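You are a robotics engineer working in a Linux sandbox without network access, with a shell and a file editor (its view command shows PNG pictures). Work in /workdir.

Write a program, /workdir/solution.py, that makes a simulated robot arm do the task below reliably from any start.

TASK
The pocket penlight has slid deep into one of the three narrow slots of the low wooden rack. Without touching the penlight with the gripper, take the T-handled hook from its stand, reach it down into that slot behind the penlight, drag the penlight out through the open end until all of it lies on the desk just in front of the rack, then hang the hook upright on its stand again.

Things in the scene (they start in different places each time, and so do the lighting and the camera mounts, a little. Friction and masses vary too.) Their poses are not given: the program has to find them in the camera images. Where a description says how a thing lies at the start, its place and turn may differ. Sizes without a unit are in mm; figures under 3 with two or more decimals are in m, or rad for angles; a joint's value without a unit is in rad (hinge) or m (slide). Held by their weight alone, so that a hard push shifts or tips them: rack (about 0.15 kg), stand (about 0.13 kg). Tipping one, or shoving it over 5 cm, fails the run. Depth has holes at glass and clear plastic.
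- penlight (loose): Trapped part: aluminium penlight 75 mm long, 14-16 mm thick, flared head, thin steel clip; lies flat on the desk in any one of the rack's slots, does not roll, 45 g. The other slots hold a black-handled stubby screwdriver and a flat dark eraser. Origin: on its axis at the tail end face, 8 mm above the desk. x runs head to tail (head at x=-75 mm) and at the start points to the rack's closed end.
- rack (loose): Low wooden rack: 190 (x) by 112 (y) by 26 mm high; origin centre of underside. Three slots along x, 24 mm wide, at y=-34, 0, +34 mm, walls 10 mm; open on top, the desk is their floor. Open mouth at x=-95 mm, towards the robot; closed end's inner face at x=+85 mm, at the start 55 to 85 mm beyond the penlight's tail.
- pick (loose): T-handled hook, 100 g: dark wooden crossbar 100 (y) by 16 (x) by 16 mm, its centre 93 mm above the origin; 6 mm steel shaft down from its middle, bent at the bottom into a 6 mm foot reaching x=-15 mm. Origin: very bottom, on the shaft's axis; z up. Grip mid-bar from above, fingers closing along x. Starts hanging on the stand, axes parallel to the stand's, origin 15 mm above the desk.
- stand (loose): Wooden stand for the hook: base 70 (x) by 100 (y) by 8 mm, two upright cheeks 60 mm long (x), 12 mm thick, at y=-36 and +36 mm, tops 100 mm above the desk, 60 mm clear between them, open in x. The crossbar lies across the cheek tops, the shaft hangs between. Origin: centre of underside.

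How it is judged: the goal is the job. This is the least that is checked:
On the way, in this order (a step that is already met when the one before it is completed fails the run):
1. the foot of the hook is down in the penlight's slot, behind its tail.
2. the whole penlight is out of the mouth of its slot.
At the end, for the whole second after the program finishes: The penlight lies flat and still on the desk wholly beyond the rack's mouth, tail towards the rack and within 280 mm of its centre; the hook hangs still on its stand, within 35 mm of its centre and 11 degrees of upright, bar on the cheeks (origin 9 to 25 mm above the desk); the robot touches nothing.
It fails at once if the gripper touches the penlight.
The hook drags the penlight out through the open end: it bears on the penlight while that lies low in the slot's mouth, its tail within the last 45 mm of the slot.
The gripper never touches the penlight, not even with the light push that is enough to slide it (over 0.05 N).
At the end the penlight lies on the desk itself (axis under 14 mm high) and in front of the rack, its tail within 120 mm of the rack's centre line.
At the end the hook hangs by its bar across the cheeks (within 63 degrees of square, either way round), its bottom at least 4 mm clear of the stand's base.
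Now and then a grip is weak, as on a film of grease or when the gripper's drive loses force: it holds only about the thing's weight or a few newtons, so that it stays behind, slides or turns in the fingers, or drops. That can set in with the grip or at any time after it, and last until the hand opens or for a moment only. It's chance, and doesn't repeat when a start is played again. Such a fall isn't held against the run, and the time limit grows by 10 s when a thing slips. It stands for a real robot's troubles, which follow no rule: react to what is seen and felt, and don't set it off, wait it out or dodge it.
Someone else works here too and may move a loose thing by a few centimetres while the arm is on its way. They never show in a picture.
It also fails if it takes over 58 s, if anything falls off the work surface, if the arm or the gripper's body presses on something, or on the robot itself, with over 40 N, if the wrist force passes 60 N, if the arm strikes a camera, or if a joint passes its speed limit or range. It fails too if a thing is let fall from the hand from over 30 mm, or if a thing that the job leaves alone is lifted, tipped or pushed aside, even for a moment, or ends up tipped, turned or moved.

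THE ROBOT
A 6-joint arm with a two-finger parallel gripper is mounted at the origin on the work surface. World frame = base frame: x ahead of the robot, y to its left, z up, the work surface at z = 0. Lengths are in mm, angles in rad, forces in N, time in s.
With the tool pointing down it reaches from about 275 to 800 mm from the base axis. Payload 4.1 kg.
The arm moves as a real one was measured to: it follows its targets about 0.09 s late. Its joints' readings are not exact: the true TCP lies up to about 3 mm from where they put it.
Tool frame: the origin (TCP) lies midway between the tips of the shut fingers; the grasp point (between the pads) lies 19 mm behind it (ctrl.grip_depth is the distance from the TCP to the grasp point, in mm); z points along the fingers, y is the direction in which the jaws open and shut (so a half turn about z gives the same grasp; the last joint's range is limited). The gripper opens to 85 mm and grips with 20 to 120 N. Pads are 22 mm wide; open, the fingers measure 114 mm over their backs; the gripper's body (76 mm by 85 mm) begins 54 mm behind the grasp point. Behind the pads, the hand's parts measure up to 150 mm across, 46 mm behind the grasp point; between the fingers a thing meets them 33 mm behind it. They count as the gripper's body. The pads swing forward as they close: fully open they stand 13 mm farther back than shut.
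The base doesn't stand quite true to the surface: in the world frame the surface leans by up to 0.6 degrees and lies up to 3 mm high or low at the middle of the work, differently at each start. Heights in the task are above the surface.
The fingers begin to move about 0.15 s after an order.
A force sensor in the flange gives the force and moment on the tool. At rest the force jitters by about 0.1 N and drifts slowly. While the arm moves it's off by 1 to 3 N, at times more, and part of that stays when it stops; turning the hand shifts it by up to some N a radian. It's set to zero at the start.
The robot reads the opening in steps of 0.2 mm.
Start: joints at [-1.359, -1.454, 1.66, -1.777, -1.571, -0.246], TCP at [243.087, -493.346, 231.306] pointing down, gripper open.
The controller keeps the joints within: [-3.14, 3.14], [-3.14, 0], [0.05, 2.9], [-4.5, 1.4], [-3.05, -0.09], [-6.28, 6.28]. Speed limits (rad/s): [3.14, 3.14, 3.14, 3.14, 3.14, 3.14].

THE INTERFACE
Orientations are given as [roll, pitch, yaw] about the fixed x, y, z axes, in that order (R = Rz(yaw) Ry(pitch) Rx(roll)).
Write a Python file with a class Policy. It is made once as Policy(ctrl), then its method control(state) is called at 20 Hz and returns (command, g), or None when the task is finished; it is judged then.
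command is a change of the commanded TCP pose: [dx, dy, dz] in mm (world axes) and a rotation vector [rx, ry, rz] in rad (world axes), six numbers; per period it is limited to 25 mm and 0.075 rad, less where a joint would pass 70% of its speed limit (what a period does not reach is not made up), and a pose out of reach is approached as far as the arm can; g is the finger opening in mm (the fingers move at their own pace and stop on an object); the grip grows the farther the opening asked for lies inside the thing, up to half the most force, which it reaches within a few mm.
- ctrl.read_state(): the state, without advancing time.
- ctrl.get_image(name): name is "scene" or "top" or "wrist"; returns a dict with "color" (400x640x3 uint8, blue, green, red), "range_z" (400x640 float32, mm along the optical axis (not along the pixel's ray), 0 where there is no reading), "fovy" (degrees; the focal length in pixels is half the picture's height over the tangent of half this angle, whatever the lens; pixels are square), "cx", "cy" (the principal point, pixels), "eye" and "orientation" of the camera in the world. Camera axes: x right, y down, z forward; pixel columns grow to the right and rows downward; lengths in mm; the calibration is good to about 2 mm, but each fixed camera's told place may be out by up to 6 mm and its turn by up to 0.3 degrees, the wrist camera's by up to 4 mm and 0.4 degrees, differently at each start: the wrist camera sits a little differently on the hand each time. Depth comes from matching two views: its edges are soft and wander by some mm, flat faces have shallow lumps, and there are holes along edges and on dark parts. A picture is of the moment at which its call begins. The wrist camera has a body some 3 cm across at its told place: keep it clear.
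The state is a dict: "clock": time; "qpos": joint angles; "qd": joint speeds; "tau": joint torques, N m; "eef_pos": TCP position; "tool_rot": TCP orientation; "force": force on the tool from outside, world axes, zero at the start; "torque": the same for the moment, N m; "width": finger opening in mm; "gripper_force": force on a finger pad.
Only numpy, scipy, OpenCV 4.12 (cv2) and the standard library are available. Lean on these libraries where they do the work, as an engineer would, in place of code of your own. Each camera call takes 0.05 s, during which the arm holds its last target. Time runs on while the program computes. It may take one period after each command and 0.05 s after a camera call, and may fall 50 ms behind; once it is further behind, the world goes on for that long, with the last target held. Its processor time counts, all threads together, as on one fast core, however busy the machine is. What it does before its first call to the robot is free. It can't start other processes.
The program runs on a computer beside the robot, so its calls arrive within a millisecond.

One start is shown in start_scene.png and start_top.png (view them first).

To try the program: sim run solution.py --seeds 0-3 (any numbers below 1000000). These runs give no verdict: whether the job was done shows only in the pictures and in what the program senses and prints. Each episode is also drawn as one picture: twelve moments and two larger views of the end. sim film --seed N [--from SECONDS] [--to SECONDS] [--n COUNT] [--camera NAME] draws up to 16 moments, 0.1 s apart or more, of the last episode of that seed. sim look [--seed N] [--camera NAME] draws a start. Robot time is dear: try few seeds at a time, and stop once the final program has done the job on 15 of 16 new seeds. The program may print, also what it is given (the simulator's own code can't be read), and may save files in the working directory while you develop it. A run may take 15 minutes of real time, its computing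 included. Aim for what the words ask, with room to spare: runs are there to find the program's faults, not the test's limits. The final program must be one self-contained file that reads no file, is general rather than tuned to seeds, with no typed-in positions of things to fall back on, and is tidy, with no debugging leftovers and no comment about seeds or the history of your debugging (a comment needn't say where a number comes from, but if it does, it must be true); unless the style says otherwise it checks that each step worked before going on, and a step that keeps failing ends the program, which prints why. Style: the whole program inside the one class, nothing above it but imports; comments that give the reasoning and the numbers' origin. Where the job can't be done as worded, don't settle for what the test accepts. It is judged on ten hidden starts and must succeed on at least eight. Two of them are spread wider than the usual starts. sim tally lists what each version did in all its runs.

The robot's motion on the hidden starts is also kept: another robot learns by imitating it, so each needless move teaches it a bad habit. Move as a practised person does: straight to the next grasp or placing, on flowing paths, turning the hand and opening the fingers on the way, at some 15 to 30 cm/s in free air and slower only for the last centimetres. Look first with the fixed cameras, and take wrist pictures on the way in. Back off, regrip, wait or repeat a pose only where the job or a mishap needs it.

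View /workdir/start_scene.png

View /workdir/start_top.png

```bash
cd /workdir; ls -la; sim --help; sim run --help; sim look --help; sim film --help; nproc; python3 -c "import cv2,scipy,numpy;print(cv2.__version__,scipy.__version__,numpy.__version__)"
```

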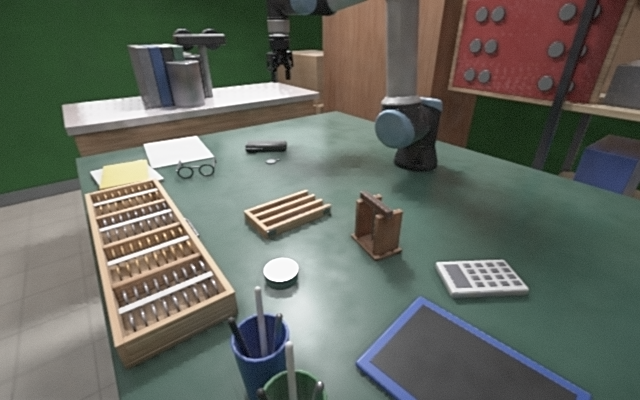

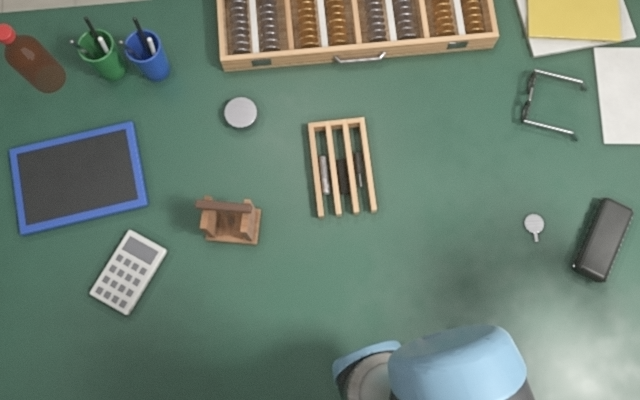

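```text
total 688
drwxr-xr-x  3 agent agent   4096 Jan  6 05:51 .
drwxr-xr-x 23 root  root    4096 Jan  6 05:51 ..
drwxr-xr-x  2 agent agent   4096 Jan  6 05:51 pics
-rw-r--r--  1 agent agent 373310 Jan  1  1970 start_scene.png
-rw-r--r--  1 agent agent 314995 Jan  1  1970 start_top.png
usage: sim [-h] {run,look,film,tally} ...

positional arguments:
  {run,look,film,tally}

options:
  -h, --help            show this help message and exit
usage: sim run [-h] [--seeds SEEDS] [--film] program

positional arguments:
  program

options:
  -h, --help     show this help message and exit
  --seeds SEEDS
  --film
usage: sim look [-h] [--seed SEED] [--camera CAMERA]

options:
  -h, --help       show this help message and exit
  --seed SEED
  --camera CAMERA
usage: sim film [-h] [--seed SEED] [--from START] [--to STOP] [--n N]
                [--camera CAMERA]

options:
  -h, --help       show this help message and exit
  --seed SEED
  --from START
  --to STOP
  --n N
  --camera CAMERA
4
4.12.0 1.16.1 2.3.5
```

```bash
cd /workdir; mkdir -p data; cat > dump.py <<'E'
import numpy as np, pickle, os, glob
class Policy:
    def __init__(s, ctrl):
        s.c=ctrl
    def control(s, st):
        d={n:s.c.get_image(n) for n in ("top","scene","wrist")}
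        d['top2']=s.c.get_image("top")
        d['state']=st
        k=len(glob.glob('/workdir/data/s*.pkl'))
        pickle.dump(d,open('/workdir/data/s%02d.pkl'%k,'wb'))
        print(k,st, s.c.grip_depth)
        for n in ("top","scene","wrist"):
            print(n,{a:b for a,b in d[n].items() if a not in('color','range_z')})
        return None
E
sim run dump.py --seeds 0-1; ls -R data pics
```

```text
seed 0: ran (1.5 s)
  peaks (forces smoothed over 0.04 s; joint_speed as a share of its limit): {'wrist_N': 0.02, 'joint_speed': 0.0}
  printed:
    0 {'clock': 0.0, 'qpos': array([-1.35912 , -1.453512,  1.660032, -1.777296, -1.5708  , -0.246132]), 'qd': array([ 0.00117593, -0.00048857, -0.00138587, -0.00087437, -0.00053645,
           -0.00011578]), 'tau': array([-1.07280957e-01, -2.77143920e+01, -2.26960896e+01, -2.52642791e+00,
           -5.16076978e-03,  2.07252348e-03]), 'eef_pos': array([ 243.07422633, -493.3378291 ,  231.29665076]), 'tool_rot': array([-3.14159126e+00,  2.06091810e-05, -1.11298800e+00]), 'force': array([0., 0., 0.]), 'torque': array([-7.81701398e-05, -1.09987884e-03,  6.65328149e-04]), 'gripper_force': 0.0, 'width': 85.34} 18.700000000000003
    top {'fovy': 36.56699495574664, 'cx': 323.0129107135328, 'cy': 200.96609019483648, 'eye': array([ 210.23932662,   77.89889324, 1158.22642606]), 'orientation': array([-2.91125829,  0.00785679, -1.59467026])}
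    scene {'fovy': 64.02956920233088, 'cx': 323.89597853011884, 'cy': 199.54996612784993, 'eye': array([885.39698581, 641.92881596, 450.49105568]), 'orientation': array([-2.10842226, -0.01227727,  2.48466543])}
    wrist {'fovy': 68.23617528124788, 'cx': 319.76277888785154, 'cy': 196.61576343956688, 'eye': array([ 291.57167771, -544.02955022,  373.04007117]), 'orientation': array([ 2.87721258e+00, -9.89174839e-04, -2.68415226e+00])}
seed 1: ran (1.5 s)
  peaks (forces smoothed over 0.04 s; joint_speed as a share of its limit): {'wrist_N': 0.02, 'joint_speed': 0.0}
  printed:
    1 {'clock': 0.0, 'qpos': array([-1.359096, -1.453488,  1.660008, -1.777308, -1.5708  , -0.246096]), 'qd': array([-0.00010059,  0.00046365, -0.00112221, -0.00088569,  0.00197101,
            0.00133453]), 'tau': array([ 2.20855491e-01, -2.78868420e+01, -2.26680148e+01, -2.51872711e+00,
            1.55743808e-02,  4.91007875e-03]), 'eef_pos': array([ 243.08888427, -493.34510651,  231.29665703]), 'tool_rot': array([ 3.14159112e+00,  8.97078027e-06, -1.11300000e+00]), 'force': array([0., 0., 0.]), 'torque': array([0.01274822, 0.00849832, 0.00480367]), 'gripper_force': 0.0, 'width': 85.34} 18.700000000000003
    top {'fovy': 36.56699495574664, 'cx': 323.0129107135328, 'cy': 200.96609019483648, 'eye': array([ 202.28894989,   95.56380085, 1178.70674144]), 'orientation': array([-2.91175972,  0.0091342 , -1.60911353])}
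    scene {'fovy': 64.02956920233088, 'cx': 323.89597853011884, 'cy': 199.54996612784993, 'eye': array([891.45301473, 623.23466234, 402.49960796]), 'orientation': array([-2.07688518, -0.01287293,  2.45297733])}
    wrist {'fovy': 68.23617528124788, 'cx': 319.76277888785154, 'cy': 196.61576343956688, 'eye': array([ 291.5747574 , -544.02851133,  373.04541968]), 'orientation': array([ 2.87721245e+00, -9.89293515e-04, -2.68415239e+00])}
2 run
data:
s00.pkl
s01.pkl

pics:
```

```bash
cd /workdir; sim run dump.py --seeds 2-11 | grep -c ran; cat > v.py <<'E'
import pickle,cv2,numpy as np,glob
fs=sorted(glob.glob('data/s*.pkl'))
ims=[pickle.load(open(f,'rb'))['top']['color'] for f in fs]
cv2.imwrite('a.png',np.vstack([np.hstack(ims[i:i+3]) for i in range(0,12,3)]))
E
python3 v.py; ls . pics
```

View /workdir/a.png

```text
10
.:
a.png
data
dump.py
pics
start_scene.png
start_top.png
v.py

pics:
```

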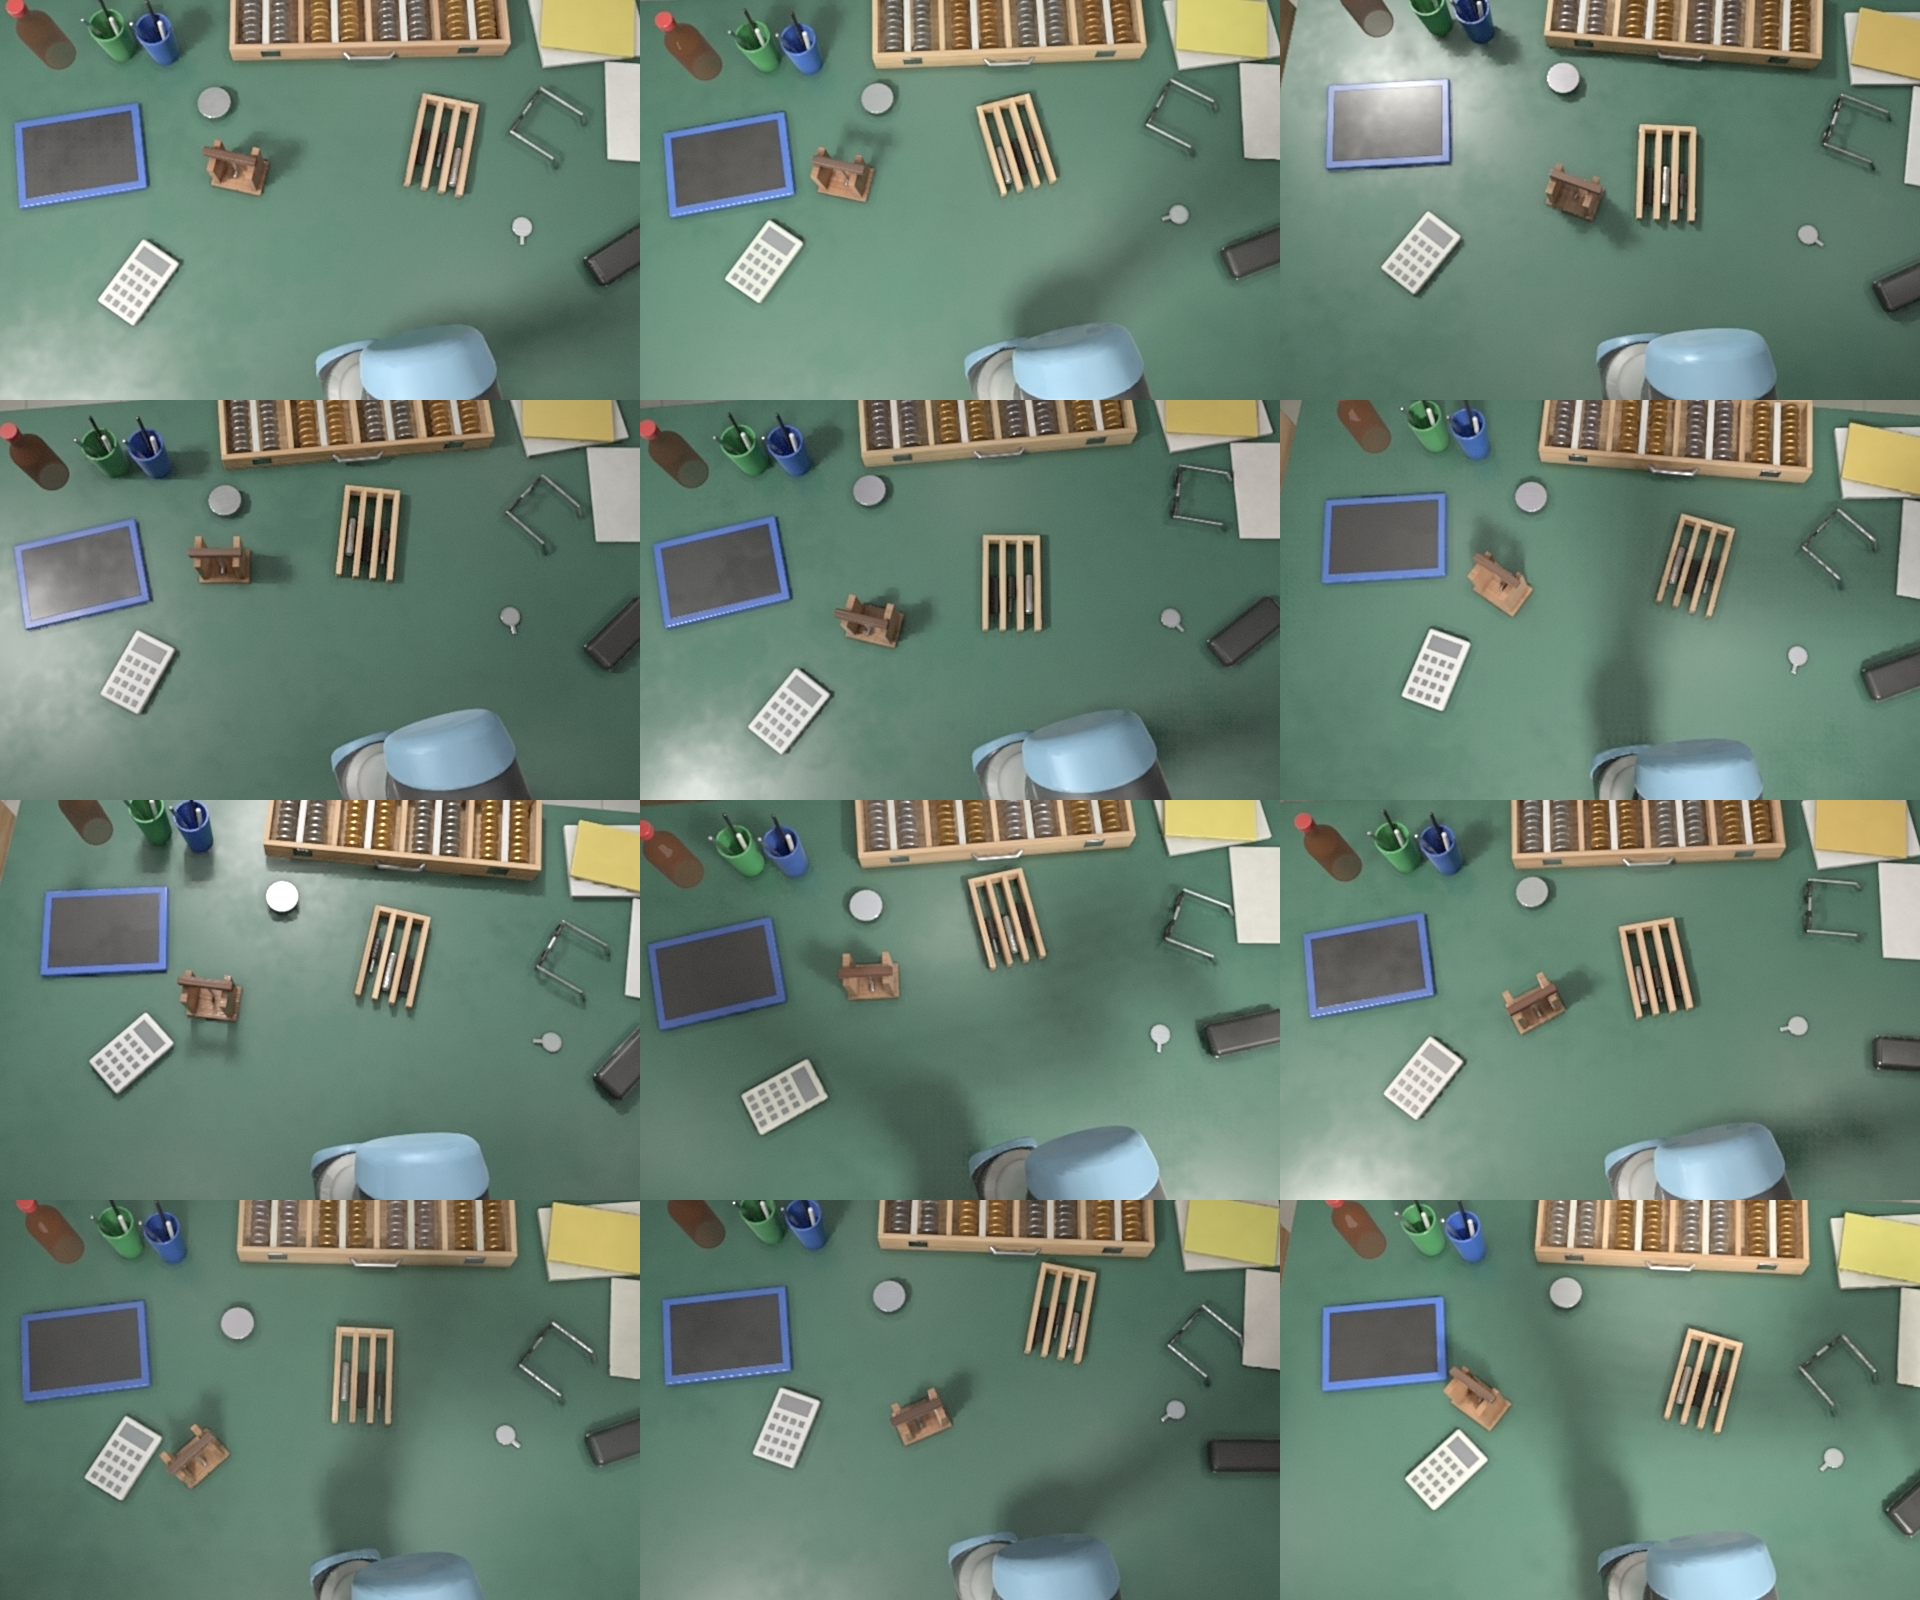

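```bash
cd /workdir; cat > u.py <<'E'
import pickle,cv2,numpy as np,glob
from scipy.spatial.transform import Rotation as Ro
def load(k): return pickle.load(open('data/s%02d.pkl'%k,'rb'))
def cloud(im):
    z=im['range_z'];f=200/np.tan(np.radians(im['fovy'])/2)
    v,u=np.mgrid[:400,:640]
    P=np.stack([(u-im['cx'])/f*z,(v-im['cy'])/f*z,z],-1)
    R=Ro.from_euler('xyz',im['orientation']).as_matrix()
    return P@R.T+im['eye']
def hm(im,lo=-10,hi=120):
    W=cloud(im);h=cv2.applyColorMap(np.clip((W[...,2]-lo)/(hi-lo)*255,0,255).astype('u1'),cv2.COLORMAP_TURBO);h[im['range_z']==0]=0;return h
E
cat > v.py <<'E'
from u import *
rows=[]
for k in (0,2):
    d=load(k);im=d['top']
    rows.append(np.hstack([cv2.resize(a[70:250,170:500],None,fx=3,fy=3,interpolation=cv2.INTER_NEAREST) for a in (im['color'],hm(im))]))
d=load(0)
rows.append(np.pad(np.hstack([d['scene']['color'],hm(d['scene']),d['wrist']['color']]),((0,0),(0,60),(0,0))))
cv2.imwrite('a.png',np.vstack(rows))
for k in range(12):
    d=load(k);st=d['state'];R=Ro.from_euler('xyz',st['tool_rot']).as_matrix();w=d['wrist']
    print(R.T@(w['eye']-st['eef_pos']), (R.T@Ro.from_euler('xyz',w['orientation']).as_matrix()).round(3).tolist())
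print(np.std((d['top']['range_z']-d['top2']['range_z'])[250:300,300:400]))
E
python3 v.py
```

View /workdir/a.png

```text
[  66.90379362  -21.09865406 -141.74476994] [[-0.0, -0.965, -0.261], [1.0, -0.001, 0.001], [-0.001, -0.261, 0.965]]
[  66.89261284  -21.09233201 -141.74939509] [[-0.0, -0.965, -0.261], [1.0, -0.001, 0.001], [-0.001, -0.261, 0.965]]
[  66.89133041  -21.08900409 -141.73501165] [[-0.0, -0.965, -0.261], [1.0, -0.001, 0.001], [-0.001, -0.261, 0.965]]
[  66.88939814  -21.0874004  -141.7626603 ] [[-0.0, -0.965, -0.261], [1.0, -0.001, 0.001], [-0.001, -0.261, 0.965]]
[  66.88832937  -21.08682018 -141.73391516] [[-0.0, -0.965, -0.261], [1.0, -0.001, 0.001], [-0.001, -0.261, 0.965]]
[  66.89774254  -21.08885929 -141.75327103] [[-0.0, -0.965, -0.261], [1.0, -0.001, 0.001], [-0.001, -0.261, 0.965]]
[  66.89161638  -21.09876752 -141.74404982] [[-0.0, -0.965, -0.261], [1.0, -0.001, 0.001], [-0.001, -0.261, 0.965]]
[  66.88249331  -21.09978079 -141.73152087] [[-0.0, -0.965, -0.261], [1.0, -0.001, 0.001], [-0.001, -0.261, 0.965]]
[  66.90238755  -21.08120166 -141.75560311] [[-0.0, -0.965, -0.261], [1.0, -0.001, 0.001], [-0.001, -0.261, 0.965]]
[  66.89753545  -21.10948358 -141.73560015] [[-0.0, -0.965, -0.261], [1.0, -0.001, 0.001], [-0.001, -0.261, 0.965]]
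[  66.89157448  -21.08782768 -141.75633548] [[-0.0, -0.965, -0.261], [1.0, -0.001, 0.001], [-0.001, -0.261, 0.965]]
[  66.88179067  -21.08746113 -141.73171155] [[-0.0, -0.965, -0.261], [1.0, -0.001, 0.001], [-0.001, -0.261, 0.965]]
96.009254
```

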